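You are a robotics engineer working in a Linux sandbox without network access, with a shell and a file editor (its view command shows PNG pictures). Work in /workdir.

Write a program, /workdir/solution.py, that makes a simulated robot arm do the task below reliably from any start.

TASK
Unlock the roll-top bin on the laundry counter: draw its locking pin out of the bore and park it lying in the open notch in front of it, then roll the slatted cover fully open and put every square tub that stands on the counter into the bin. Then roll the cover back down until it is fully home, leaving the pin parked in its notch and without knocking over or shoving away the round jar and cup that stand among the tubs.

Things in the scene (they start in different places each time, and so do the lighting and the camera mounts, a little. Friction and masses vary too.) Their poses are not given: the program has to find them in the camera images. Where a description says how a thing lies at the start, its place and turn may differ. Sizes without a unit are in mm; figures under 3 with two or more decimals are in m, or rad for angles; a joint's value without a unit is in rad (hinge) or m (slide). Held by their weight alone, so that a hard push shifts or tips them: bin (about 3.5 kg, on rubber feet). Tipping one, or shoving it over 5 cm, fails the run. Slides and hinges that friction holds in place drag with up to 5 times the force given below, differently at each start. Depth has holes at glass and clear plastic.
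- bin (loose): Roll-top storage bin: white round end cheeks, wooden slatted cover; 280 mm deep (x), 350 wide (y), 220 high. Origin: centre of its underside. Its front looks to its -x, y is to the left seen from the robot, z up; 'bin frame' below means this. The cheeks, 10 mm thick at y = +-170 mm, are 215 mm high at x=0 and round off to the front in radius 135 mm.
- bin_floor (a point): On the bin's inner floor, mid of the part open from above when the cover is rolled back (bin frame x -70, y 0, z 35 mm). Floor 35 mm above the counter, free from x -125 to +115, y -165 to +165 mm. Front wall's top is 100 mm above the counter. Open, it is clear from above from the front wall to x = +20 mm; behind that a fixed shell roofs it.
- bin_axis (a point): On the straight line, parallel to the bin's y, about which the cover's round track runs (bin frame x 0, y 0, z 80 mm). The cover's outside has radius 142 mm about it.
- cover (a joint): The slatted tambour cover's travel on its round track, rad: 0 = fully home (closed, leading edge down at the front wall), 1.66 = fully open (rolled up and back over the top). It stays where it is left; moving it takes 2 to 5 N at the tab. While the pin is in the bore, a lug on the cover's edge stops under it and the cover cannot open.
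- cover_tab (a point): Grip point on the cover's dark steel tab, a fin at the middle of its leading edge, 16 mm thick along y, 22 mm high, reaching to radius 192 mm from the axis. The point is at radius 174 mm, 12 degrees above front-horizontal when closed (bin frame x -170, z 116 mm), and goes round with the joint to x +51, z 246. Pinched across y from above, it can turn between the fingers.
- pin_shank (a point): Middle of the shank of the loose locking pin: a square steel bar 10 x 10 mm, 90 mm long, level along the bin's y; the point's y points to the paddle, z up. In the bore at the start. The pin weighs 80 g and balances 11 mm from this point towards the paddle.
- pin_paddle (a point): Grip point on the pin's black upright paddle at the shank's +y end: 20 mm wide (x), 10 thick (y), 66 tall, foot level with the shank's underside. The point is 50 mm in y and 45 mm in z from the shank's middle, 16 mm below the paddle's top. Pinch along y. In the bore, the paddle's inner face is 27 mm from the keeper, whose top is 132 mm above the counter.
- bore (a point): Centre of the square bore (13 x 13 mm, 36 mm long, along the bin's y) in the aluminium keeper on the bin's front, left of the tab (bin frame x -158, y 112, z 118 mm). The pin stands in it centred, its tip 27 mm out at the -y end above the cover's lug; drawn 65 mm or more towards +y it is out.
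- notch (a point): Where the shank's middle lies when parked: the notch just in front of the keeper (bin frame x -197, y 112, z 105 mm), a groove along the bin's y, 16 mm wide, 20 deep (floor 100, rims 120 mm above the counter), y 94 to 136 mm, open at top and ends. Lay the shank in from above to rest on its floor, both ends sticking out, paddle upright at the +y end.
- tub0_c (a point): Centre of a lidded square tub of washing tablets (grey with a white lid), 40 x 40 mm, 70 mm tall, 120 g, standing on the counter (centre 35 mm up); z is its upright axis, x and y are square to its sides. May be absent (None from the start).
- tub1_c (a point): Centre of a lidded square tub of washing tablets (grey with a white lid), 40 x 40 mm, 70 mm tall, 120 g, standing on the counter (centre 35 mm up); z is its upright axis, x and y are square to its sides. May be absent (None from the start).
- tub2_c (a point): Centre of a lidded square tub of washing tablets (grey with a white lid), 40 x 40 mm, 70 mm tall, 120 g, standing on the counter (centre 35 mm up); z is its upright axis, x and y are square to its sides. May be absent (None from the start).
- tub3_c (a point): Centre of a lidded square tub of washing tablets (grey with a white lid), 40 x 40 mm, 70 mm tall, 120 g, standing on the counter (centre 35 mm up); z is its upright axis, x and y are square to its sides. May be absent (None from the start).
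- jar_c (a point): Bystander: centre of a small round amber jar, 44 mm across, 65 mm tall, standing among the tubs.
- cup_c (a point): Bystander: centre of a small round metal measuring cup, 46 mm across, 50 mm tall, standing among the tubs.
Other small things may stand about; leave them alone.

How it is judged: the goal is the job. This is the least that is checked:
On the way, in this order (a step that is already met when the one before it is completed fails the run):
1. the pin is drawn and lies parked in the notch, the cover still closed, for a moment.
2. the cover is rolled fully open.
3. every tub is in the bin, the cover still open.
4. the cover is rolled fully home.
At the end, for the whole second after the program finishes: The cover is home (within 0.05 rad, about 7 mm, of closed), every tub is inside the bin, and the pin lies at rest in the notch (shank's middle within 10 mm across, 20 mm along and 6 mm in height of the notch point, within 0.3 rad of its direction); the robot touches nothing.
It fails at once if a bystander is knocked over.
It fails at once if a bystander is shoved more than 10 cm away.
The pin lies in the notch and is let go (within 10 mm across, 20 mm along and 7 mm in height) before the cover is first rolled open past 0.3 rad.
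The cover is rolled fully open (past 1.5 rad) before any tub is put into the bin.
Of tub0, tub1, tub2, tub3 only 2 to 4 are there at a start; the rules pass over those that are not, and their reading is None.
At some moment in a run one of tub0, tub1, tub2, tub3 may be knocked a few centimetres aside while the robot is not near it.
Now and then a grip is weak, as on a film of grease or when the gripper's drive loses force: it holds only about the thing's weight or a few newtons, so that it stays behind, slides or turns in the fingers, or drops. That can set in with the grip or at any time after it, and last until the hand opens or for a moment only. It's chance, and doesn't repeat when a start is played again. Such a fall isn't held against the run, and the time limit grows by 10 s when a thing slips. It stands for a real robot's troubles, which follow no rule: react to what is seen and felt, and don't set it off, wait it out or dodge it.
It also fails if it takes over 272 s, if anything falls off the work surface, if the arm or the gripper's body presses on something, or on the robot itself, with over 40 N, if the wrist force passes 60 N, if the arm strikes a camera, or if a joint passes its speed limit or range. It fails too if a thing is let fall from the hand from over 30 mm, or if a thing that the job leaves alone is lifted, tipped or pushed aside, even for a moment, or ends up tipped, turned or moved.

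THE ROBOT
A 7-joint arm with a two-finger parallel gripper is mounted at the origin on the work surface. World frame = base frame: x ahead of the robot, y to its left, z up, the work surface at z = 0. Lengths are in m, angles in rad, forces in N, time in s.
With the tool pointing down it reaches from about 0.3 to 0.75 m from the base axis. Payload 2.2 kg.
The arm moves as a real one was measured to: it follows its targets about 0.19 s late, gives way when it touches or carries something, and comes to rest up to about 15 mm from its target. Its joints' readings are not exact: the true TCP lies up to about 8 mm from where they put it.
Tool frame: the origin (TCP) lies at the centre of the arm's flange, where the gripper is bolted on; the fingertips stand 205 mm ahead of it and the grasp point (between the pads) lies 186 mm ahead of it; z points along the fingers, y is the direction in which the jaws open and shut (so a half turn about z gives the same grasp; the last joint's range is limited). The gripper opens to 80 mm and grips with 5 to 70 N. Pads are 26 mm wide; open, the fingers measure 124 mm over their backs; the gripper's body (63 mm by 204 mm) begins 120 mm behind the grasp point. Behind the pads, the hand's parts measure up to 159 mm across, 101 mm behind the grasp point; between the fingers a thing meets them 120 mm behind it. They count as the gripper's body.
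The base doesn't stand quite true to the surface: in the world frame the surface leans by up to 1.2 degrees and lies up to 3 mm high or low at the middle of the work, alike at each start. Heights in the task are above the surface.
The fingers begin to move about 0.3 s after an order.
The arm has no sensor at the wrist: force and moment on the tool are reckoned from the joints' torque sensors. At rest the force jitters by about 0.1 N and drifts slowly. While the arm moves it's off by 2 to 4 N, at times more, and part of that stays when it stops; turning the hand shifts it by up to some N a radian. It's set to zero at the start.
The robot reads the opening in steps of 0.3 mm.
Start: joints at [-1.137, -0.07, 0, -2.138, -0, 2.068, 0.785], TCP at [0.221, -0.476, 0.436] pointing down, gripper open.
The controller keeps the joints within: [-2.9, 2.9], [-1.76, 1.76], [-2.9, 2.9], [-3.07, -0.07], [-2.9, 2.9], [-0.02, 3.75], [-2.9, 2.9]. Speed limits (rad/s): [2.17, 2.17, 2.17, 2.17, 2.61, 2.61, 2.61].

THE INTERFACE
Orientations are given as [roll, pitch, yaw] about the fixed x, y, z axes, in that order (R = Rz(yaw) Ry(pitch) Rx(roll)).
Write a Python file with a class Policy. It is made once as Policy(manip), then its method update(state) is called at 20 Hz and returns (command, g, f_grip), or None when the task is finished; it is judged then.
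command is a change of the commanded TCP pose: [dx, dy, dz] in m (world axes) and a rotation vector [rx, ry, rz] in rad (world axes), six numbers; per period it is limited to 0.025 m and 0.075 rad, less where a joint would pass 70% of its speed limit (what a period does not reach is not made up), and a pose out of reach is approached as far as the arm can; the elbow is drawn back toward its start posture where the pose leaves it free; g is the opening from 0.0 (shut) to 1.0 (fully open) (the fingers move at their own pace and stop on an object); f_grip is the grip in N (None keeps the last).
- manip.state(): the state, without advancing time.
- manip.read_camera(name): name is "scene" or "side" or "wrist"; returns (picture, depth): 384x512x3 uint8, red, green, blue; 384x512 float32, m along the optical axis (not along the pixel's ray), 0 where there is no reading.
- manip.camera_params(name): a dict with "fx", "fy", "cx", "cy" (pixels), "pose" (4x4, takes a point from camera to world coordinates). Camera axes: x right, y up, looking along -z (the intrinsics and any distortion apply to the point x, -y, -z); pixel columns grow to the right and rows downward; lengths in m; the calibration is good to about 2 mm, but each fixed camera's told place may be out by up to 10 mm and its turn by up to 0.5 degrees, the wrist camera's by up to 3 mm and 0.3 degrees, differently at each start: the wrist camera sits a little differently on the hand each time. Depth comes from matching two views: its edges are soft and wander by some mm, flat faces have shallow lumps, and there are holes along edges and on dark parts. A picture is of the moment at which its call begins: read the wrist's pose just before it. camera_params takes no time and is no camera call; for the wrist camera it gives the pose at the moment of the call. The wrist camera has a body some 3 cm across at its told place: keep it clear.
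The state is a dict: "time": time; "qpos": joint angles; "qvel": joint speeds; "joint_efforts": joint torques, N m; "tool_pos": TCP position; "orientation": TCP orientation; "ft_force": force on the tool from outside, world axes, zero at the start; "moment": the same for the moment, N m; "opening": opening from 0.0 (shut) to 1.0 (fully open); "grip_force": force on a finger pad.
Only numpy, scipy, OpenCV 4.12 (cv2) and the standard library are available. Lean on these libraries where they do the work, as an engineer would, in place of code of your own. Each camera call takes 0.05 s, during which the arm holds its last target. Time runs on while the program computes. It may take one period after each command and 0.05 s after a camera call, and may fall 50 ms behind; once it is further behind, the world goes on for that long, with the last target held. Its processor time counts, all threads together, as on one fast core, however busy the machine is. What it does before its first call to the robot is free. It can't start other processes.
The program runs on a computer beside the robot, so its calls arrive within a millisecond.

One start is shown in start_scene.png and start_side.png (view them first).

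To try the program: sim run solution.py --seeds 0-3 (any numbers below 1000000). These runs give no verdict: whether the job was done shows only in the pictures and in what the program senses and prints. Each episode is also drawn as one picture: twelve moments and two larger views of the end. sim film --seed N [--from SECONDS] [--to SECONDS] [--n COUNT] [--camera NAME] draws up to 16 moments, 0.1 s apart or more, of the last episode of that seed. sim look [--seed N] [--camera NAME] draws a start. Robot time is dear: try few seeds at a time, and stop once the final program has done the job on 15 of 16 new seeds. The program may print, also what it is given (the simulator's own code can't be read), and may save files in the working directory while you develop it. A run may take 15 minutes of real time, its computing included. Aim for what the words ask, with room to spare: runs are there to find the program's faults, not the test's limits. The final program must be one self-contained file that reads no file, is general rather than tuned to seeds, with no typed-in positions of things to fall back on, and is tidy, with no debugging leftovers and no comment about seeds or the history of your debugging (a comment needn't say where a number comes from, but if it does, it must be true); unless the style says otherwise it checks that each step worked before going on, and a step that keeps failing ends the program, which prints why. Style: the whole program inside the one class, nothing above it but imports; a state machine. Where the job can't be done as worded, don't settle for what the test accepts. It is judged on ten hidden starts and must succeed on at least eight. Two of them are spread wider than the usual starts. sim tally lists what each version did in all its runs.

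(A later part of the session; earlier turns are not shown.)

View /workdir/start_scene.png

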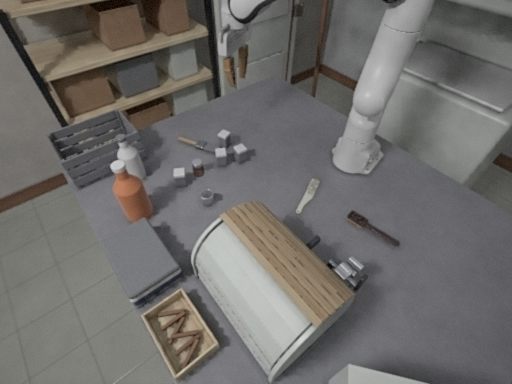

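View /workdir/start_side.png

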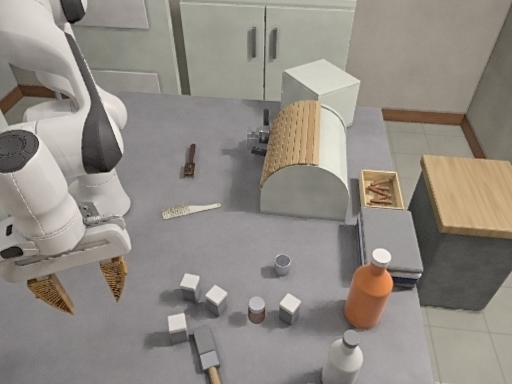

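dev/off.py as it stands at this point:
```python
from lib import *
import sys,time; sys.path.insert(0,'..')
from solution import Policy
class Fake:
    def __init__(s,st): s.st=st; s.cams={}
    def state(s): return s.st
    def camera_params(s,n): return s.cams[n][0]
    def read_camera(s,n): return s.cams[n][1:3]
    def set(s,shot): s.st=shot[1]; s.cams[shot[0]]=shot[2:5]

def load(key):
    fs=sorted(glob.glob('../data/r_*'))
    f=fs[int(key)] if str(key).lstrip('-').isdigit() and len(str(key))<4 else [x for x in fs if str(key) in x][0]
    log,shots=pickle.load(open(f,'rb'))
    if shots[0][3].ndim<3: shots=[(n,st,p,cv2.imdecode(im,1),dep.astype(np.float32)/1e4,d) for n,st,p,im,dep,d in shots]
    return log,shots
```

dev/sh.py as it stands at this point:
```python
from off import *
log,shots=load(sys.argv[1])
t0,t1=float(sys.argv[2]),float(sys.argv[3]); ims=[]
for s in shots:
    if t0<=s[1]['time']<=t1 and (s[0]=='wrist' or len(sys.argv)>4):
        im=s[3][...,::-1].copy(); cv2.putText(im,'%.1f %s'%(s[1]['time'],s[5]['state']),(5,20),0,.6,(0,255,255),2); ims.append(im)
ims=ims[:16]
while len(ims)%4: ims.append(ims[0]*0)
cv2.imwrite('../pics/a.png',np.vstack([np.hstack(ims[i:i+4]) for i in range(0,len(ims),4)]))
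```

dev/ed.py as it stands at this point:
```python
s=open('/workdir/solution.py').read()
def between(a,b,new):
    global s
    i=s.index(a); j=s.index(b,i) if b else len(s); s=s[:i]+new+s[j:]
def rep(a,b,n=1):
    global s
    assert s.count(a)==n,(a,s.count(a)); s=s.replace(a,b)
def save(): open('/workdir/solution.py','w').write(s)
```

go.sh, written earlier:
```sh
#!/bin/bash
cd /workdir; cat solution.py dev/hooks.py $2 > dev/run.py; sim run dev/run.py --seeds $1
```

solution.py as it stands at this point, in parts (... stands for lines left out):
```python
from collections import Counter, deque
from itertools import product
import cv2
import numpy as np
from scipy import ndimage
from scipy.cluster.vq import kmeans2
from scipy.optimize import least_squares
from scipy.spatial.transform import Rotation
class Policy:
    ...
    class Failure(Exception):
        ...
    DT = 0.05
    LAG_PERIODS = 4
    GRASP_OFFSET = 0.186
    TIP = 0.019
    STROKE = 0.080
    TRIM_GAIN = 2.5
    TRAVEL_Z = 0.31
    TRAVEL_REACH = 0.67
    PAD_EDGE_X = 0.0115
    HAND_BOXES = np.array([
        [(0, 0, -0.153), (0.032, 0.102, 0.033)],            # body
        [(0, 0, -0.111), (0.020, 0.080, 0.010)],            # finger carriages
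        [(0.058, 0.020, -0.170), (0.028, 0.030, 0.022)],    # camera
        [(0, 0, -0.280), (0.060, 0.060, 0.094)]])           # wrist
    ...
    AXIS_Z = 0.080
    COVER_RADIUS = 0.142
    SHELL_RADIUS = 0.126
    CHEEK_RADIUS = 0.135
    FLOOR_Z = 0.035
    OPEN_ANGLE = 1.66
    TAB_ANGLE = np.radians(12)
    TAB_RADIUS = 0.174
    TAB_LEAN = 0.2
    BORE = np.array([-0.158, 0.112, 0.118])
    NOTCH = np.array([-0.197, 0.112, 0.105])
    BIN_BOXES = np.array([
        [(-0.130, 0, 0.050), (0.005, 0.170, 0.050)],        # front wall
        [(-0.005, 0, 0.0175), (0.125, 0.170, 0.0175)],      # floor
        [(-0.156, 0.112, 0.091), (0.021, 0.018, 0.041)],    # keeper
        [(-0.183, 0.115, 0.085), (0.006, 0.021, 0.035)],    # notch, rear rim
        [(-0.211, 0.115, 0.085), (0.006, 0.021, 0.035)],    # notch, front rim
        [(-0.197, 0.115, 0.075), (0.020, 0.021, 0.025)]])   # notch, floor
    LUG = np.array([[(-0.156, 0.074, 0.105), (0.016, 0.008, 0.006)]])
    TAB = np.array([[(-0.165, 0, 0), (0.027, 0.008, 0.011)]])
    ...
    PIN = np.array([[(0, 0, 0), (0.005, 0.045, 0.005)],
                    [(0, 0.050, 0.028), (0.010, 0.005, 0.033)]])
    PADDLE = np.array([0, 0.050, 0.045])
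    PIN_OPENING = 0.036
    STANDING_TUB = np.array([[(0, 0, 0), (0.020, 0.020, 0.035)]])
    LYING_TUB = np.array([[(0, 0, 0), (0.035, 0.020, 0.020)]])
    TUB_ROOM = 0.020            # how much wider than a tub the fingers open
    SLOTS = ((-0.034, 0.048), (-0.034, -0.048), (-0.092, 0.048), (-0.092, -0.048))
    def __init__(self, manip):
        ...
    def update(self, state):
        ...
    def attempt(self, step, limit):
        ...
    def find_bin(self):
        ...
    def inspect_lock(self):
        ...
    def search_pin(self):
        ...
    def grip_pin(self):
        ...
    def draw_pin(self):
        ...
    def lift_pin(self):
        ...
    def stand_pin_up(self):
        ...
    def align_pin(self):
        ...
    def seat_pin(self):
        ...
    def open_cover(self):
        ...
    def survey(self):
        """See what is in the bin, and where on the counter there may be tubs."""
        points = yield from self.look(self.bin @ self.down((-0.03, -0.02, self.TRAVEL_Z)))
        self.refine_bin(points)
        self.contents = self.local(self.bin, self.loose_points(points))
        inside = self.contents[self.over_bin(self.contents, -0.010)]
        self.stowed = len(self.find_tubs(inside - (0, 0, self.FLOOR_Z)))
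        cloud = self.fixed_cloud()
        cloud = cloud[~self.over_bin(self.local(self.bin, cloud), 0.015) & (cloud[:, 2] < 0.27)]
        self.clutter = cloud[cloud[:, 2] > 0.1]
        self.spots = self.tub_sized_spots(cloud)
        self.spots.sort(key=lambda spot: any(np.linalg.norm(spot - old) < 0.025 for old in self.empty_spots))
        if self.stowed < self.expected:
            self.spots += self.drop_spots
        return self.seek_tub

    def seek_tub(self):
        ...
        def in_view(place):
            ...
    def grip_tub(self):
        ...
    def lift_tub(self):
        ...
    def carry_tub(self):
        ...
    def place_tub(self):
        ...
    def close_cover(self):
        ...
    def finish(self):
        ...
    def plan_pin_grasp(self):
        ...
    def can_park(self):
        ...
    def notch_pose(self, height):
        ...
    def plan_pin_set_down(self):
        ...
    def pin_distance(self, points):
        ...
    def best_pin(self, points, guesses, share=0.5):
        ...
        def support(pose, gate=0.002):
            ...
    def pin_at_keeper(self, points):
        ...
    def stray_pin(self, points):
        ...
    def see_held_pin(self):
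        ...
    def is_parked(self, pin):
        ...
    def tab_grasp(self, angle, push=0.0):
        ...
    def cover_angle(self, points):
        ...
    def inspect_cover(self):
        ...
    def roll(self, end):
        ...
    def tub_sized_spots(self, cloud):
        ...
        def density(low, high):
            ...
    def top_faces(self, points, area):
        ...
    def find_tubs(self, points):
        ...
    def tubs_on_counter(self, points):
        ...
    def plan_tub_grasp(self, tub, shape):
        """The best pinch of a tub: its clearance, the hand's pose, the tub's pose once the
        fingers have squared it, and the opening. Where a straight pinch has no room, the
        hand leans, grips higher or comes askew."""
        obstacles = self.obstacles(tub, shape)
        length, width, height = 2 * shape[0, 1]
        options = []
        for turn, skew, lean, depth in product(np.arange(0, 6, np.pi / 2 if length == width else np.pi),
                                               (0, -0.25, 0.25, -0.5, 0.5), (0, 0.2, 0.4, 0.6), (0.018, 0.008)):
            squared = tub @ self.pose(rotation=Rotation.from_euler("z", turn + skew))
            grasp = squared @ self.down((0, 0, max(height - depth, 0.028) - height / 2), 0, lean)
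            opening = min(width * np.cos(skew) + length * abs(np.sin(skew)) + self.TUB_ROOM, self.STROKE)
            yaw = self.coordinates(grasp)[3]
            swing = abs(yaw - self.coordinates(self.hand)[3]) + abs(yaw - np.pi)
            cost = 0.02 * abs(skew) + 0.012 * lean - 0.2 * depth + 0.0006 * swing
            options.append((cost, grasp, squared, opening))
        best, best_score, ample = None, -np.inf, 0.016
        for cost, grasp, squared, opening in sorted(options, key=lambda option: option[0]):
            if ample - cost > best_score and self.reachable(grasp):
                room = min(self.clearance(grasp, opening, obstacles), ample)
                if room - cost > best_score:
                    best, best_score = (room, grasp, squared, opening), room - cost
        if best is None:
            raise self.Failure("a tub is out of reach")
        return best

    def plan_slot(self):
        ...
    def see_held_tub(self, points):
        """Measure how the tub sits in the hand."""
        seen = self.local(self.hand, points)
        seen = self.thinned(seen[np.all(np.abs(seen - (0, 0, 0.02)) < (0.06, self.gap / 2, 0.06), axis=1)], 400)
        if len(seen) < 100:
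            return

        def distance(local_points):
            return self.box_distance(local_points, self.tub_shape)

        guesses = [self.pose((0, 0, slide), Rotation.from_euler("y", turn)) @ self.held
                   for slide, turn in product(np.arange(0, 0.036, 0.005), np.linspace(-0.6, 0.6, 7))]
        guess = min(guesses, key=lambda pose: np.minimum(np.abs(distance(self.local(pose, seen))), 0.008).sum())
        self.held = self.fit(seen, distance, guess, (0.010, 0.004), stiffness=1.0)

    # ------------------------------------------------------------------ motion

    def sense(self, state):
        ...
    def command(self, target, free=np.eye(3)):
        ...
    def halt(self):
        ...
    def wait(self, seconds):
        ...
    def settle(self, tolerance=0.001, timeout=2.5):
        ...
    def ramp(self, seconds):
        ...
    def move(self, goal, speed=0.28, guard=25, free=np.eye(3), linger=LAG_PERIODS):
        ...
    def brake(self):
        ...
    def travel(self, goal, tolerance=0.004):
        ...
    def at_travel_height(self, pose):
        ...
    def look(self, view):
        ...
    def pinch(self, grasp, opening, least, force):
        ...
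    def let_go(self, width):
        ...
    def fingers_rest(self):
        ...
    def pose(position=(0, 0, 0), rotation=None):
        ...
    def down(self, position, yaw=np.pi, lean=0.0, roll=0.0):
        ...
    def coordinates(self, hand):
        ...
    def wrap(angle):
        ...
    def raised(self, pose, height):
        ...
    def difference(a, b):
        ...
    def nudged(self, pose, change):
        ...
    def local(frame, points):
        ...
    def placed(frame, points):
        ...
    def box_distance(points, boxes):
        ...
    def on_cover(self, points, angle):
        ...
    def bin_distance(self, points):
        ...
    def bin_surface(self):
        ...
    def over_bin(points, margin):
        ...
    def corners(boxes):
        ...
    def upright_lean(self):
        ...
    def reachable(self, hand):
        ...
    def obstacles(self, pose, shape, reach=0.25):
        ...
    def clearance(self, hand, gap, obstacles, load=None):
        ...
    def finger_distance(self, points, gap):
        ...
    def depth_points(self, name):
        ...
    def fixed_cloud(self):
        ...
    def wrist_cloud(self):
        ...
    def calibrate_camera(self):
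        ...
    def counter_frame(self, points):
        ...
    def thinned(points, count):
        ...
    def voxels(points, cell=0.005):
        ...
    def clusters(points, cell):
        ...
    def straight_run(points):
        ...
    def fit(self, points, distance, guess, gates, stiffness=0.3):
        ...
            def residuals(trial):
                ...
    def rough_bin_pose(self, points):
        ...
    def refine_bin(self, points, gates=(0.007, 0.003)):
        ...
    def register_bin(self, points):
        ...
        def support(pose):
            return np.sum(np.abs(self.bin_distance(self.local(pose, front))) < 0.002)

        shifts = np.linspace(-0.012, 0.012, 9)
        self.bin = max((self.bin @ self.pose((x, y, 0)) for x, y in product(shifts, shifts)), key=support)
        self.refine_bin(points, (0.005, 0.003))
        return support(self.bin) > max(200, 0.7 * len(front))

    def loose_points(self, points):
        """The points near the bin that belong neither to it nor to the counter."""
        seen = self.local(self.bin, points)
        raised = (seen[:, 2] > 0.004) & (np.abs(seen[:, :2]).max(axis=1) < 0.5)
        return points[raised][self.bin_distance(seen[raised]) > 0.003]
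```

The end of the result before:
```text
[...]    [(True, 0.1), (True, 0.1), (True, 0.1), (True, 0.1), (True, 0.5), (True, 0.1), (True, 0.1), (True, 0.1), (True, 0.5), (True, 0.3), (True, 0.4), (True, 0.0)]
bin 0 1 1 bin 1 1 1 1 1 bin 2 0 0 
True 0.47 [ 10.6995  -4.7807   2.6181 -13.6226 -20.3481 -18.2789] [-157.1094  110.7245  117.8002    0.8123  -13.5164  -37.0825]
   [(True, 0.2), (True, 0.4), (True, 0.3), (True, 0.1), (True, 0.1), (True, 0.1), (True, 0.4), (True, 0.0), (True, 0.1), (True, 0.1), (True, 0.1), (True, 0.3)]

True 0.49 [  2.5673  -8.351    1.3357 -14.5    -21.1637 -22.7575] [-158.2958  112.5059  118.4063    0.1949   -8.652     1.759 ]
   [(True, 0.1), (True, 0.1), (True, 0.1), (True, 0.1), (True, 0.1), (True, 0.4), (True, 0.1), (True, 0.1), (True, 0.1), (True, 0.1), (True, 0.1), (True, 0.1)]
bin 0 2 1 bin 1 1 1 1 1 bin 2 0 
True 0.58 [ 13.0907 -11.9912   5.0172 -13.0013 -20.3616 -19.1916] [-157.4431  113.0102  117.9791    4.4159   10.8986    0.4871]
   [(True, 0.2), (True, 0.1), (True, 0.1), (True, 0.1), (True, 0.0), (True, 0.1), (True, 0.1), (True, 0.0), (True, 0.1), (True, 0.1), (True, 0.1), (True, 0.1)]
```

```bash
cd /workdir/dev; time ./go.sh 4,7,9,12 > ../data/o2.txt; cat ../data/o2.txt | grep -v "held d\|-> "
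```

```text
seed 4: ran (140.02 s, 3.52 s of it while the program computed)
  peaks (forces smoothed over 0.04 s; joint_speed as a share of its limit): {'wrist_N': 24.36, 'joint_speed': 0.51}
  printed:
       bin d [ 10.7  -4.4   2.6 -13.8 -19.8 -19.5]
       6.3 pin 920 [-158.8  112.8  117.8    1.5   42.3   10.1]
       13.6 pinch True gap 7.8 lean -0.02
       13.6 pin 691 [-157.9  109.1  118.2   -0.2   27.5   15. ]
       16.1 pin 1400 [-157.1  196.4  120.8   -5.    38.2   11.9]
       17.0 pin 1443 [-153.3  198.   148.9   -3.7   43.    14.8]
       20.3 pin 1395 [-195.3  111.9  145.2    7.1   -7.5    8.2]
       22.5 pin 1428 [-196.4  110.3  130.2    3.   -15.    17.9]
       24.5 pin 1329 [-197.8  107.2  105.    -1.3   50.3   28.3]
       28.9 pin 1184 [-196.5  106.6  104.9  -13.3   25.8   41.3]
       31.3 cover -0.000
       37.0 pinch True gap 14.0 lean 0.22
       41.9 halt [-3.   6.   5.2] gap 14.0
       44.5 cover 1.660
       stowed 0 exp 0 spots [[501, -489], [417, -327], [387, -255], [525, -315], [537, -243]]
       49.8 tubs [[420, -330, 36], [497, -486, 41]]
       52.3 tubs [[391, -255, 36], [422, -324, 38]]
       57.4 pinch True gap 38.4 lean 0.03
       release [-35.1  46.4  71.5] [ 4.2  3.7 -1. ]
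       stowed 1 exp 2 spots [[501, -489], [387, -261], [525, -315], [537, -243]]
       75.2 tubs [[497, -485, 41]]
       77.3 tubs [[499, -482, 40]]
       81.9 pinch True gap 38.4 lean 0.03
       release [-92.8  46.4  70.6] [ 3.4  5.  -1.5]
       stowed 2 exp 2 spots [[387, -261], [525, -315], [537, -243]]
       98.3 tubs [[388, -259, 37]]
       100.4 tubs [[389, -253, 37]]
       105.2 pinch True gap 38.4 lean 0.03
       release [-42.  -33.4  71.1] [ 1.5  5.2 -0.8]
       stowed 3 exp 3 spots [[525, -315], [537, -243]]
       120.5 tubs []
       123.1 cover 1.660
       128.2 pinch True gap 14.3 lean 0.22
       133.4 halt [-7.   0.7 22.1] gap 14.3
       136.0 cover -0.000
       138.4 pin 1225 [-197.5  105.6  104.8   -8.3   12.3   -3.1]
    Done at 138 s: cover home, pin parked, 3 of 3 tubs seen in the bin, none left on the counter
    dump 1799219725_23077
seed 7: ran (139.22 s, 3.57 s of it while the program computed)
  peaks (forces smoothed over 0.04 s; joint_speed as a share of its limit): {'wrist_N': 24.16, 'joint_speed': 0.4}
  printed:
       bin d [ 13.2 -10.9   4.9 -13.  -20.  -18.2]
       6.4 pin 845 [-157.7  112.5  117.9    4.1    9.9    3.5]
       13.6 pinch True gap 7.8 lean 0.01
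       13.6 pin 748 [-157.9  110.9  118.1   -1.9  145.1    9. ]
       16.1 pin 1629 [-159.4  194.5  121.3    2.1   37.3    2.4]
       17.0 pin 1633 [-154.4  195.   149.3    4.5   27.1   -4.9]
       20.2 pin 1665 [-195.4  111.7  145.3    3.5   -3.1    5.6]
       22.5 pin 1684 [-195.4  107.9  130.3    2.4   12.     7.2]
       23.5 pin 1667 [-197.2  109.3  130.4    4.4   18.8   15.2]
       25.1 halt [-2.2 -3.5  4.7] gap 7.8
       25.3 pin 1586 [-196.7  110.1  105.3   -1.7   31.6   12.2]
       29.8 pin 1245 [-197.1  111.9  105.1   -1.    77.2   31.6]
       32.1 cover -0.000
       37.6 pinch True gap 14.0 lean 0.22
       42.6 halt [-7.8 -0.9  3.8] gap 14.0
       45.2 cover 1.650
       stowed 0 exp 0 spots [[477, -489], [387, -393], [345, -303], [537, -273], [549, -171]]
       50.3 tubs [[392, -397, 38], [477, -496, 41]]
       52.7 tubs [[348, -306, 37], [391, -394, 39]]
       57.9 pinch True gap 38.4 lean 0.03
       release [-31.4 -16.7  71.7] [-2.3 -3.8 -1.9]
       stowed 1 exp 2 spots [[477, -489], [345, -303], [549, -177], [531, -273]]
       74.7 tubs [[476, -495, 41]]
       76.6 tubs [[477, -492, 41]]
       81.8 pinch True gap 38.1 lean 0.03
       release [-92.9  46.5  70.6] [-0.9 -3.3 -0.2]
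       stowed 2 exp 2 spots [[345, -309], [549, -177], [531, -273]]
       98.4 tubs [[346, -309, 38]]
       100.3 tubs [[346, -304, 38]]
       105.3 pinch True gap 38.4 lean 0.02
       release [-93.  -48.9  70.2] [-1.9 -2.9 -2.3]
       stowed 3 exp 3 spots [[555, -177], [531, -273]]
       120.3 tubs []
       122.5 cover 1.645
       126.8 pinch True gap 14.3 lean 0.22
       132.5 halt [-13.9  -4.6  21.1] gap 14.0
       135.1 cover -0.000
       137.6 pin 1251 [-197.9  112.6  105.     5.     5.1  -34.2]
    Done at 138 s: cover home, pin parked, 3 of 3 tubs seen in the bin, none left on the counter
    dump 1799219725_42253
seed 9: ran (166.49 s, 3.74 s of it while the program computed)
  peaks (forces smoothed over 0.04 s; joint_speed as a share of its limit): {'wrist_N': 12.45, 'joint_speed': 0.51}
  printed:
       bin d [ 10.1 -13.9   3.3 -15.7 -14.7 -14.7]
       6.6 pin 875 [-157.8  112.3  118.4    5.9   15.4   13.5]
       12.4 pinch True gap 7.8 lean -0.00
       12.4 pin 769 [-157.3  109.   118.5    8.6   -7.8    7.9]
       14.9 pin 1652 [-158.5  192.7  120.4    0.7   23.5    5.8]
       15.8 pin 1637 [-154.2  192.2  148.3    4.9   16.6    1.5]
       19.1 pin 1612 [-196.4  111.4  146.     2.2   25.7   -9.3]
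       21.2 pin 1604 [-195.8  109.5  130.3   -0.1   44.    -7.4]
       22.8 halt [-5.2 -2.1  5.5] gap 7.8
       23.0 pin 1558 [-196.5  108.7  105.6   -0.9   48.1   -3.1]
       27.5 pin 1244 [-197.2  110.4  105.2    2.8   -3.5  -11.2]
       29.9 cover -0.000
       35.9 pinch True gap 14.0 lean 0.21
       40.8 halt [-8.4 -0.6  1.9] gap 14.0
       43.8 cover 1.660
       stowed 0 exp 0 spots [[543, -369], [387, -303], [375, -69], [507, -273], [579, -279], [429, -363]]
       48.6 tubs [[514, -279, 37], [548, -377, 39]]
       52.7 tubs [[516, -277, 38], [552, -374, 41], [392, -305, 37]]
       57.4 pinch True gap 37.9 lean -0.01
       release [-93.5  47.1  70.8] [-2.9 -1.3 -1.9]
       stowed 1 exp 2 spots [[549, -363], [387, -303], [369, -75], [729, 213], [579, -279], [429, -363]]
       74.8 tubs [[548, -377, 39]]
       76.7 tubs [[550, -375, 40]]
       81.8 pinch True gap 38.4 lean 0.02
       release [-36.   47.4  71.6] [-3.8 -0.7 -3.2]
       stowed 2 exp 2 spots [[387, -303], [369, -75], [585, -279], [429, -363]]
       98.5 tubs [[388, -310, 37]]
       99.8 tubs [[388, -307, 38]]
       105.4 pinch True gap 38.4 lean 0.02
       release [-93.6 -48.6  70.6] [-3.4 -0.2 -2.2]
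       stowed 3 exp 3 spots [[369, -75], [579, -279], [429, -363]]
       120.0 tubs [[378, -80, 35]]
       123.1 tubs [[377, -75, 36]]
       128.7 pinch True gap 38.1 lean 0.02
       release [-35.9 -48.   71.6] [-3.8 -1.4 -2.1]
       stowed 4 exp 4 spots [[633, 207], [579, -279], [429, -363]]
       143.5 tubs []
       146.3 tubs []
       148.7 cover 1.655
       154.8 pinch True gap 14.3 lean 0.21
       159.8 halt [-8.5 -4.9  8.1] gap 14.0
       162.4 cover -0.000
       164.9 pin 1311 [-197.4  109.6  105.3   -1.8   27.2  -33.5]
    Done at 165 s: cover home, pin parked, 4 of 4 tubs seen in the bin, none left on the counter
    dump 1799219725_38909
seed 12: ran (119.03 s, 4.13 s of it while the program computed)
  peaks (forces smoothed over 0.04 s; joint_speed as a share of its limit): {'wrist_N': 21.88, 'joint_speed': 0.49}
  printed:
       bin d [  5.2  -6.7   6.  -14.9 -15.5 -19. ]
       6.5 pin 1011 [-156.6  112.2  117.9   -1.4  -11.1  -13. ]
       13.7 pinch True gap 7.8 lean 0.03
       13.7 pin 912 [-159.5  109.8  118.3   -6.9   21.   -13.2]
       16.2 pin 1711 [-161.1  194.6  121.4   -8.    25.8  -16.1]
       17.1 pin 1820 [-155.2  196.6  148.9   -6.4   12.9  -18.6]
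       20.6 pin 1791 [-196.6  112.7  145.3    6.7   27.3    1.2]
       23.1 pin 1850 [-196.2  111.   130.     2.3   44.8    0.4]
       24.7 halt [-1.2  1.4  5.5] gap 7.8
       24.9 pin 1622 [-198.2  109.9  104.9    0.5   64.7    9.4]
       29.3 pin 1140 [-199.1  107.2  104.7    0.1    5.   -18.6]
       31.9 cover -0.000
       37.6 pinch True gap 14.0 lean 0.22
       42.5 halt [-7.4  3.9  4.5] gap 14.0
       45.5 cover 1.645
       stowed 0 exp 0 spots [[633, -381], [645, -309], [465, -267], [447, -369]]
       50.6 tubs [[640, -390, 45], [648, -319, 43]]
       53.3 tubs [[654, -309, 44], [645, -381, 45]]
       58.7 pinch True gap 37.9 lean 0.43
       bin d [-2.2  8.5  0.6 13.9 -1.5  2.2]
       release [-33.9 -48.   68.4] [-1.6  0.9  0.1]
       bin d [  1.3  -7.7  -0.9 -14.1   2.7   1.6]
       stowed 1 exp 2 spots [[645, -309], [465, -267], [453, -357]]
       74.2 tubs [[649, -317, 45]]
       76.3 tubs [[651, -313, 43]]
       81.4 pinch True gap 42.3 lean 0.02
       release [-75.4  -1.6  71.8] [-0.6  1.9  0.2]
       stowed 2 exp 2 spots [[465, -267], [453, -357]]
       98.5 tubs []
       101.2 cover 1.640
       106.2 pinch True gap 14.0 lean 0.22
       112.2 halt [-10.2  -3.   20. ] gap 14.3
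       114.8 cover -0.000
       117.3 pin 1180 [-199.2  107.1  104.7   -2.9   10.9  -59.2]
    Done at 117 s: cover home, pin parked, 2 of 2 tubs seen in the bin, none left on the counter
    dump 1799219725_9983
seed 4 drawn, picture: /workdir/pics/film_28_4.png
seed 7 drawn, picture: /workdir/pics/film_28_7.png
seed 9 drawn, picture: /workdir/pics/film_28_9.png
seed 12 drawn, picture: /workdir/pics/film_28_12.png
4 run

real	2m41.161s
user	0m0.031s
sys	0m0.006s
```

```bash
cd /workdir/dev; cat > t7.py <<'E'
from off import *
for key in ('23077','42253','38909','_9983'):
    log,shots=load(key); print(key)
    m=Fake(log[0][0]); p=Policy(m); m.set(shots[0]); p.calibrate_camera()
    for i,s in enumerate(shots):
        if s[0]=='wrist' and s[5]['state']=='survey':
            m.set(s); p.bin=s[5]['bin'];p.cover=s[5]['cover']; p.hull=p.bin_surface(); P=p.wrist_cloud(); p.refine_bin(P); c=p.local(p.bin,p.loose_points(P))
            p.held=p.pose((0,0,.017),Rot.from_euler('x',np.pi)); out=[]
            for x,y in p.SLOTS:
                g=p.bin@p.down((x,y,.087)); 
                r=[p.clearance(g,.058,p.placed(p.bin,o),p.STANDING_TUB)*1e3 for o in (p.hull,p.voxels(c))]
                out.append(np.round(r).tolist())
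            print(out)
            k=(c[:,0]<.015)&p.over_bin(c,-.015)
            for cl in p.clusters(c[k],.003): k&=p.box_distance(c,np.array([[cl.mean(0),(.028,.028,.08)]]))>0
            print('    rest',k.sum(),(p.voxels(c[k],.02)[:8]*1e3).round().tolist())
E
python3 t7.py; python3 sh.py _9983 48 100
```

View /workdir/pics/a.png

```text
23077
[[18.0, 9.0], [18.0, 4.0], [15.0, 6.0], [15.0, 7.0]]
    rest 125 [[-121.0, -149.0, 38.0], [-121.0, -139.0, 39.0], [-122.0, -102.0, 38.0], [-122.0, -97.0, 39.0], [-122.0, -82.0, 41.0], [-122.0, -78.0, 39.0], [-122.0, -60.0, 40.0], [-122.0, -59.0, 39.0]]
[[18.0, -18.0], [18.0, -1.0], [15.0, 8.0], [15.0, -3.0]]
    rest 141 [[-120.0, -153.0, 39.0], [-122.0, -133.0, 39.0], [-120.0, -120.0, 41.0], [-121.0, -102.0, 38.0], [-120.0, -118.0, 44.0], [-122.0, -96.0, 38.0], [-122.0, -100.0, 96.0], [-121.0, -77.0, 39.0]]
[[18.0, -18.0], [18.0, -3.0], [15.0, -19.0], [15.0, -4.0]]
    rest 142 [[-120.0, -108.0, 49.0], [-122.0, -94.0, 100.0], [-122.0, -87.0, 100.0], [-122.0, -79.0, 38.0], [-120.0, -43.0, 40.0], [-120.0, -41.0, 40.0], [-121.0, -21.0, 40.0], [-121.0, -25.0, 40.0]]
[[18.0, -19.0], [18.0, -19.0], [15.0, -18.0], [15.0, 9.0]]
    rest 140 [[-121.0, -125.0, 44.0], [-121.0, -103.0, 38.0], [-121.0, -113.0, 45.0], [-122.0, -107.0, 96.0], [-122.0, -82.0, 40.0], [-122.0, -83.0, 40.0], [-122.0, -98.0, 97.0], [-121.0, -78.0, 38.0]]
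42253
[[18.0, 1.0], [18.0, 27.0], [15.0, -3.0], [15.0, 3.0]]
    rest 13 [[-121.0, -28.0, 38.0], [-122.0, 98.0, 38.0], [-120.0, -28.0, 38.0], [-112.0, -4.0, 38.0], [-95.0, -93.0, 38.0], [-100.0, -25.0, 38.0], [-75.0, 59.0, 38.0], [-50.0, -137.0, 38.0]]
[[18.0, 1.0], [18.0, -13.0], [15.0, 13.0], [15.0, -3.0]]
    rest 52 [[-122.0, -150.0, 38.0], [-122.0, -136.0, 38.0], [-121.0, -29.0, 39.0], [-121.0, -27.0, 40.0], [-121.0, -4.0, 39.0], [-122.0, -3.0, 45.0], [-120.0, 78.0, 39.0], [-121.0, 82.0, 38.0]]
[[18.0, -1.0], [18.0, -10.0], [15.0, -18.0], [15.0, 9.0]]
    rest 47 [[-122.0, -148.0, 39.0], [-122.0, -118.0, 38.0], [-121.0, -25.0, 38.0], [-121.0, -6.0, 40.0], [-121.0, 23.0, 39.0], [-121.0, 54.0, 39.0], [-121.0, 92.0, 39.0], [-121.0, 85.0, 43.0]]
[[18.0, -2.0], [18.0, -11.0], [15.0, -19.0], [15.0, -19.0]]
    rest 63 [[-122.0, -155.0, 38.0], [-122.0, -45.0, 38.0], [-122.0, -24.0, 38.0], [-122.0, -7.0, 39.0], [-122.0, -5.0, 40.0], [-122.0, 0.0, 39.0], [-121.0, 15.0, 41.0], [-121.0, 49.0, 38.0]]
38909
[[18.0, 2.0], [18.0, 5.0], [15.0, 21.0], [15.0, 13.0]]
    rest 4 [[-120.0, 98.0, 39.0], [-70.0, 7.0, 38.0], [-59.0, -59.0, 38.0], [-51.0, 26.0, 38.0]]
[[18.0, 14.0], [18.0, -3.0], [15.0, -18.0], [15.0, 4.0]]
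    rest 18 [[-122.0, -138.0, 38.0], [-121.0, -23.0, 38.0], [-122.0, -7.0, 39.0], [-105.0, -149.0, 39.0], [-105.0, -86.0, 38.0], [-104.0, -72.0, 38.0], [-92.0, -134.0, 38.0], [-90.0, 76.0, 42.0]]
[[18.0, -19.0], [18.0, -3.0], [15.0, -18.0], [15.0, 23.0]]
    rest 47 [[-122.0, -153.0, 38.0], [-122.0, -111.0, 38.0], [-122.0, -98.0, 38.0], [-122.0, 74.0, 38.0], [-106.0, -129.0, 38.0], [-115.0, -115.0, 39.0], [-109.0, 77.0, 38.0], [-107.0, 75.0, 43.0]]
[[18.0, -19.0], [18.0, 13.0], [15.0, -18.0], [15.0, -18.0]]
    rest 28 [[-122.0, -152.0, 38.0], [-102.0, -85.0, 42.0], [-114.0, -8.0, 38.0], [-100.0, -85.0, 42.0], [-90.0, 3.0, 38.0], [-70.0, 15.0, 38.0], [-77.0, 79.0, 38.0], [-47.0, -99.0, 39.0]]
[[18.0, -19.0], [18.0, -19.0], [15.0, -18.0], [15.0, -18.0]]
    rest 72 [[-121.0, -149.0, 38.0], [-110.0, -110.0, 38.0], [-108.0, 5.0, 38.0], [-118.0, 117.0, 38.0], [-95.0, -86.0, 38.0], [-100.0, -85.0, 44.0], [-85.0, 3.0, 38.0], [-75.0, -131.0, 38.0]]
_9983
[[17.0, -3.0], [17.0, 8.0], [15.0, -3.0], [15.0, -3.0]]
    rest 113 [[-122.0, -144.0, 39.0], [-122.0, -123.0, 38.0], [-122.0, -107.0, 39.0], [-121.0, -109.0, 44.0], [-122.0, -90.0, 38.0], [-122.0, -87.0, 41.0], [-122.0, -76.0, 40.0], [-122.0, -77.0, 40.0]]
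[[17.0, -3.0], [17.0, -18.0], [15.0, -1.0], [15.0, -3.0]]
    rest 143 [[-122.0, -153.0, 38.0], [-121.0, -137.0, 40.0], [-121.0, -138.0, 40.0], [-121.0, -113.0, 38.0], [-121.0, -106.0, 44.0], [-121.0, -76.0, 39.0], [-121.0, -59.0, 39.0], [-121.0, -45.0, 40.0]]
[[17.0, 7.0], [17.0, -19.0], [15.0, -8.0], [15.0, -9.0]]
    rest 114 [[-122.0, -155.0, 40.0], [-122.0, -156.0, 41.0], [-121.0, -139.0, 39.0], [-122.0, -137.0, 43.0], [-122.0, -119.0, 39.0], [-122.0, -113.0, 40.0], [-120.0, -84.0, 39.0], [-122.0, -74.0, 38.0]]
```

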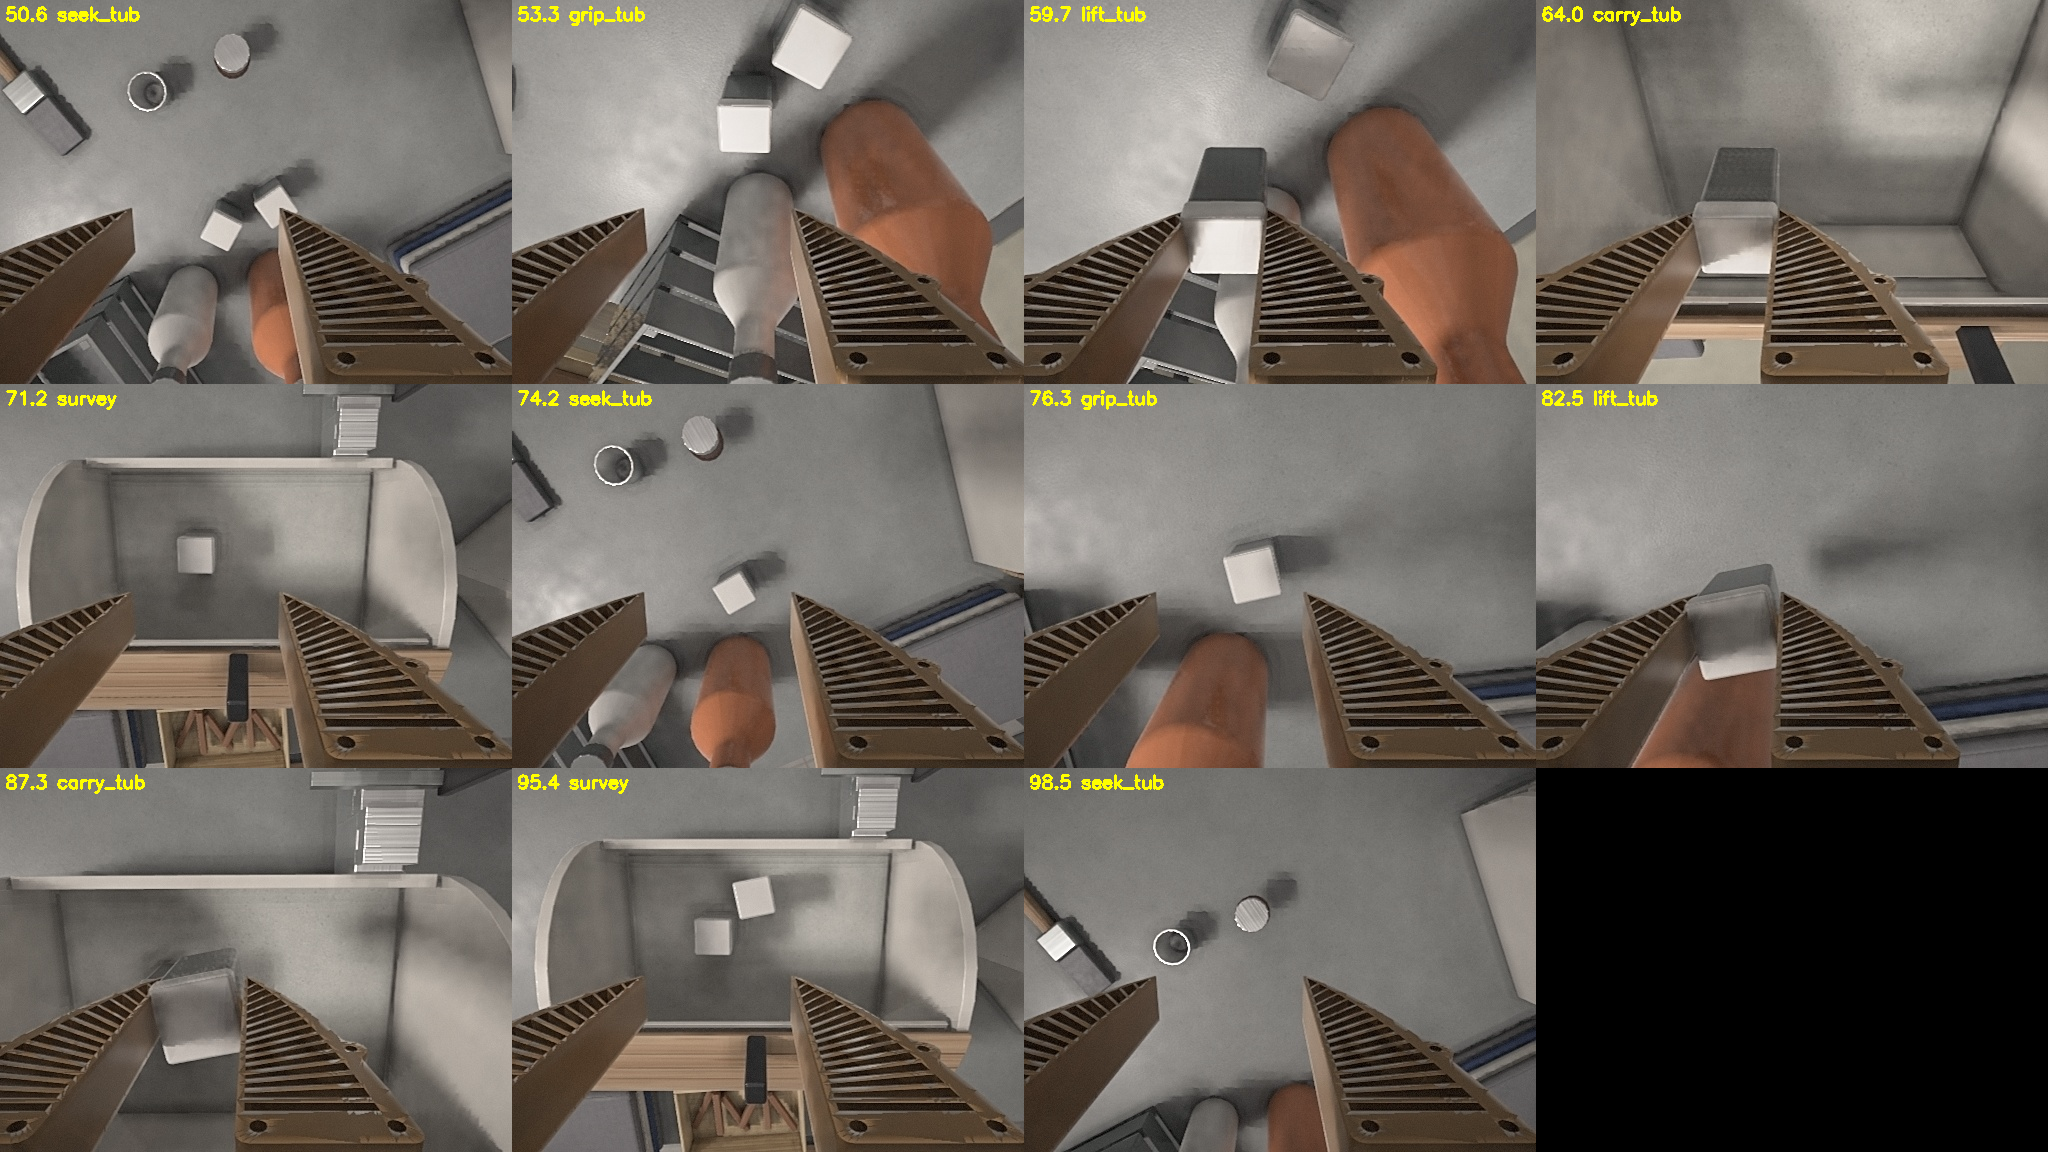

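```bash
cd /workdir/dev; python3 - <<'E'
from ed import *
rep("self.contents = self.local(self.bin, self.loose_points(points))","self.contents = self.local(self.bin, self.loose_points(points, margin=0.008))")
rep("def loose_points(self, points):","def loose_points(self, points, margin=0.003):")
rep("self.bin_distance(seen[raised]) > 0.003]","self.bin_distance(seen[raised]) > margin]")
rep("""the hand's pose, the tub's pose once the
        fingers have squared it, and the opening. Where a straight pinch has no room, the
        hand leans, grips higher or comes askew.""","""the hand's pose, the tub's pose with x
        along the hand's, and the opening. Where a straight pinch has no room, the hand
        leans, grips higher or comes askew.""")
rep("""            squared = tub @ self.pose(rotation=Rotation.from_euler("z", turn + skew))
            grasp = squared @ self.down((0, 0, max(height - depth, 0.028) - height / 2), 0, lean)""","""            turned = tub @ self.pose(rotation=Rotation.from_euler("z", turn))
            grasp = turned @ self.down((0, 0, max(height - depth, 0.028) - height / 2), skew, lean)""")
rep("squared","turned",3)
rep("0.02 * abs(skew)","0.03 * abs(skew)")
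rep("None, -np.inf, 0.016","None, -np.inf, 0.018")
rep("""        guesses = [self.pose((0, 0, slide), Rotation.from_euler("y", turn)) @ self.held
                   for slide, turn in product(np.arange(0, 0.036, 0.005), np.linspace(-0.6, 0.6, 7))]""","""        guesses = [self.pose((0, 0, slide), Rotation.from_euler("yz", turns)) @ self.held
                   for slide, *turns in product(np.arange(0, 0.036, 0.005), np.linspace(-0.6, 0.6, 7), (0, -0.3, 0.3))]""")
save()
E
cat > inj_a.py <<'E'


_B2 = Policy
class Policy(_B2):
    dropped=False
    def align_pin(s):
        if not s.dropped:
            s.dropped=True; s.opening=0.2
            yield from s.wait(0.7); s.opening=0.0
            yield from s.wait(0.7)
        return (yield from super().align_pin())
    def open_cover(s):
        yield from s.wait(0.05); print('PARKED')
E
time ./go.sh 20-22 dev/inj_a.py
```

```text
seed 20: ran (89.96 s, 3.18 s of it while the program computed)
  peaks (forces smoothed over 0.04 s; joint_speed as a share of its limit): {'wrist_N': 61.26, 'joint_speed': 0.72}
  printed:
    0.0 -> find_bin
    0.1 -> inspect_lock
       6.6 pin 1031 [-157.6  112.8  118.1    0.5   -2.   -26.4]
    6.6 -> grip_pin
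       13.7 pinch True gap 7.8 lean 0.03
       13.7 pin 859 [-159.4  109.6  118.7   -5.1   76.2  -16.2]
    13.7 -> draw_pin
       16.2 pin 1616 [-163.2  195.4  121.7   -9.4   52.4  -15.2]
    17.1 -> align_pin
    18.5 -> inspect_lock
       21.3 pin 0 None
    21.3 -> search_pin
       24.4 pin 1267 [ -175.4   213.1     7.    436.3 -1514.8   354.9]
    24.4 -> grip_pin
       34.6 pinch False gap 0.5 lean 0.78
    36.5 -> inspect_lock
       41.7 pin 0 None
    41.7 -> search_pin
       44.6 pin 1282 [ -175.    212.2     7.2   433.8 -1525.9   348.3]
    44.6 -> grip_pin
       54.8 pinch False gap 0.5 lean 0.79
    56.7 -> inspect_lock
       61.8 pin 9 None
    61.8 -> search_pin
       65.9 pin 1272 [ -175.2   213.      7.    438.7 -1523.2   349.5]
    65.9 -> grip_pin
       72.5 halt [ 1.2 -4.8 12. ] gap 36.1
       72.5 pinch False gap 36.1 lean 0.79
    74.0 -> inspect_lock
       79.1 pin 1 None
    79.1 -> search_pin
       87.7 pin 23958 None
       87.7 pin 4204 [ -170.3   218.9     7.8   366.  -1536.2   285.8]
    87.7 -> grip_pin
       89.8 halt [  1.2 -10.6  33. ] gap 40.2
    Stopped at 90 s: the arm ran into something on its way
    89.8 -> None
    dump 1799219949_42833
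seed 21: ran (85.23 s, 3.48 s of it while the program computed)
  peaks (forces smoothed over 0.04 s; joint_speed as a share of its limit): {'wrist_N': 3.78, 'joint_speed': 0.7}
  printed:
    0.0 -> find_bin
    0.1 -> inspect_lock
       bin d [  7.3  -2.1   3.2  -7.8 -19.8 -17.3]
       6.4 pin 1017 [-157.7  113.1  118.2   -7.5   30.1   -1.8]
    6.4 -> grip_pin
       13.6 pinch True gap 7.8 lean -0.01
       13.6 pin 736 [-158.5  110.7  118.3   -9.   112.4    0.8]
    13.6 -> draw_pin
       16.1 pin 1487 [-161.2  197.3  122.1   -6.3  158.7  -14.5]
    17.1 -> align_pin
    18.6 -> inspect_lock
       21.4 pin 0 None
    21.4 -> search_pin
       24.0 pin 1325 [ -174.9   209.9     6.9   172.3 -1568.9    74.8]
    24.0 -> grip_pin
       32.2 pinch True gap 7.3 lean 0.80
    32.2 -> lift_pin
       bin d [-8.   5.2 -8.7 19.6 15.4  4.8]
       33.1 pin 1555 [ -178.4   210.2    56.1   188.6 -1548.6    72.2]
    33.1 -> stand_pin_up
       43.2 halt [ 1.1 -0.9  2.4] gap 7.3
    45.4 -> search_pin
       bin d [  7.9  -5.2   8.7 -19.6 -14.7  -2.7]
       53.0 pin 1810 None
       53.0 pin 859 [-242.   341.8    4.7  -33.     9.9 2730.1]
    53.0 -> grip_pin
       64.5 pinch True gap 7.8 lean -0.05
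    64.5 -> lift_pin
       65.4 pin 1194 [-241.9  346.8   51.9   -2.6    5.5 2726.6]
       73.9 pin 1088 [-202.9  107.4  153.7   11.2  -22.8    3. ]
    73.9 -> align_pin
       74.9 pin 1129 [-198.9  107.9  147.2    1.5    4.3    2. ]
       77.0 pin 1196 [-195.9  109.9  130.7    9.4    2.     5.3]
    77.0 -> seat_pin
       79.1 pin 981 [-197.1  107.8  105.4   -0.1  126.7   11.1]
    81.0 -> inspect_lock
       83.5 pin 1243 [-196.9  107.1  105.    -2.4  -14.1   65.1]
    83.5 -> open_cover
    PARKED
    83.9 -> None
    dump 1799219949_6542
seed 22: ran (47.49 s, 2.64 s of it while the program computed)
  peaks (forces smoothed over 0.04 s; joint_speed as a share of its limit): {'wrist_N': 4.4, 'joint_speed': 0.32}
  printed:
    0.0 -> find_bin
    0.1 -> inspect_lock
       bin d [ 12.4  -2.8   3.  -13.8 -14.5 -16.8]
       6.6 pin 971 [-156.9  112.   117.9    0.5   -0.6  -10.6]
    6.6 -> grip_pin
       13.8 pinch True gap 7.8 lean 0.02
       13.8 pin 825 [-159.   109.2  118.3   -3.2   38.8   -9. ]
    13.8 -> draw_pin
       16.3 pin 1602 [-161.2  194.9  121.4   -6.5   54.7  -18.4]
    17.3 -> align_pin
    18.7 -> inspect_lock
       21.4 pin 0 None
    21.4 -> search_pin
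       24.4 pin 797 [-158.8  201.6    4.9   -6.4   32.1  133.7]
    24.4 -> grip_pin
       31.7 pinch True gap 7.8 lean 0.18
    31.7 -> lift_pin
       32.7 pin 2200 [-158.2  194.8   57.9  -16.8    7.8  137.3]
       36.2 pin 2086 [-200.6  109.6  152.1    6.5   -9.6  -12.8]
    36.2 -> align_pin
       37.3 pin 2128 [-195.9  110.2  146.3   -5.3   28.4   -3.9]
       39.5 pin 2193 [-195.8  109.8  130.3   -1.6  -14.5    9.7]
    39.5 -> seat_pin
       41.1 halt [-1.3  1.8  6.6] gap 7.8
       41.3 pin 1634 [-197.2  110.   105.2   -2.5    0.9    5.1]
    43.3 -> inspect_lock
       bin d [  3.8  -7.2   0.8 -12.7  -1.  -10.7]
       45.8 pin 1301 [-197.9  111.   105.1   -5.6   58.6   26.3]
    45.8 -> open_cover
    PARKED
    46.2 -> None
    dump 1799219949_33773
seed 20 drawn, picture: /workdir/pics/film_31_20.png
seed 21 drawn, picture: /workdir/pics/film_31_21.png
seed 22 drawn, picture: /workdir/pics/film_31_22.png
3 run

real	1m47.495s
user	0m0.053s
sys	0m0.000s
```

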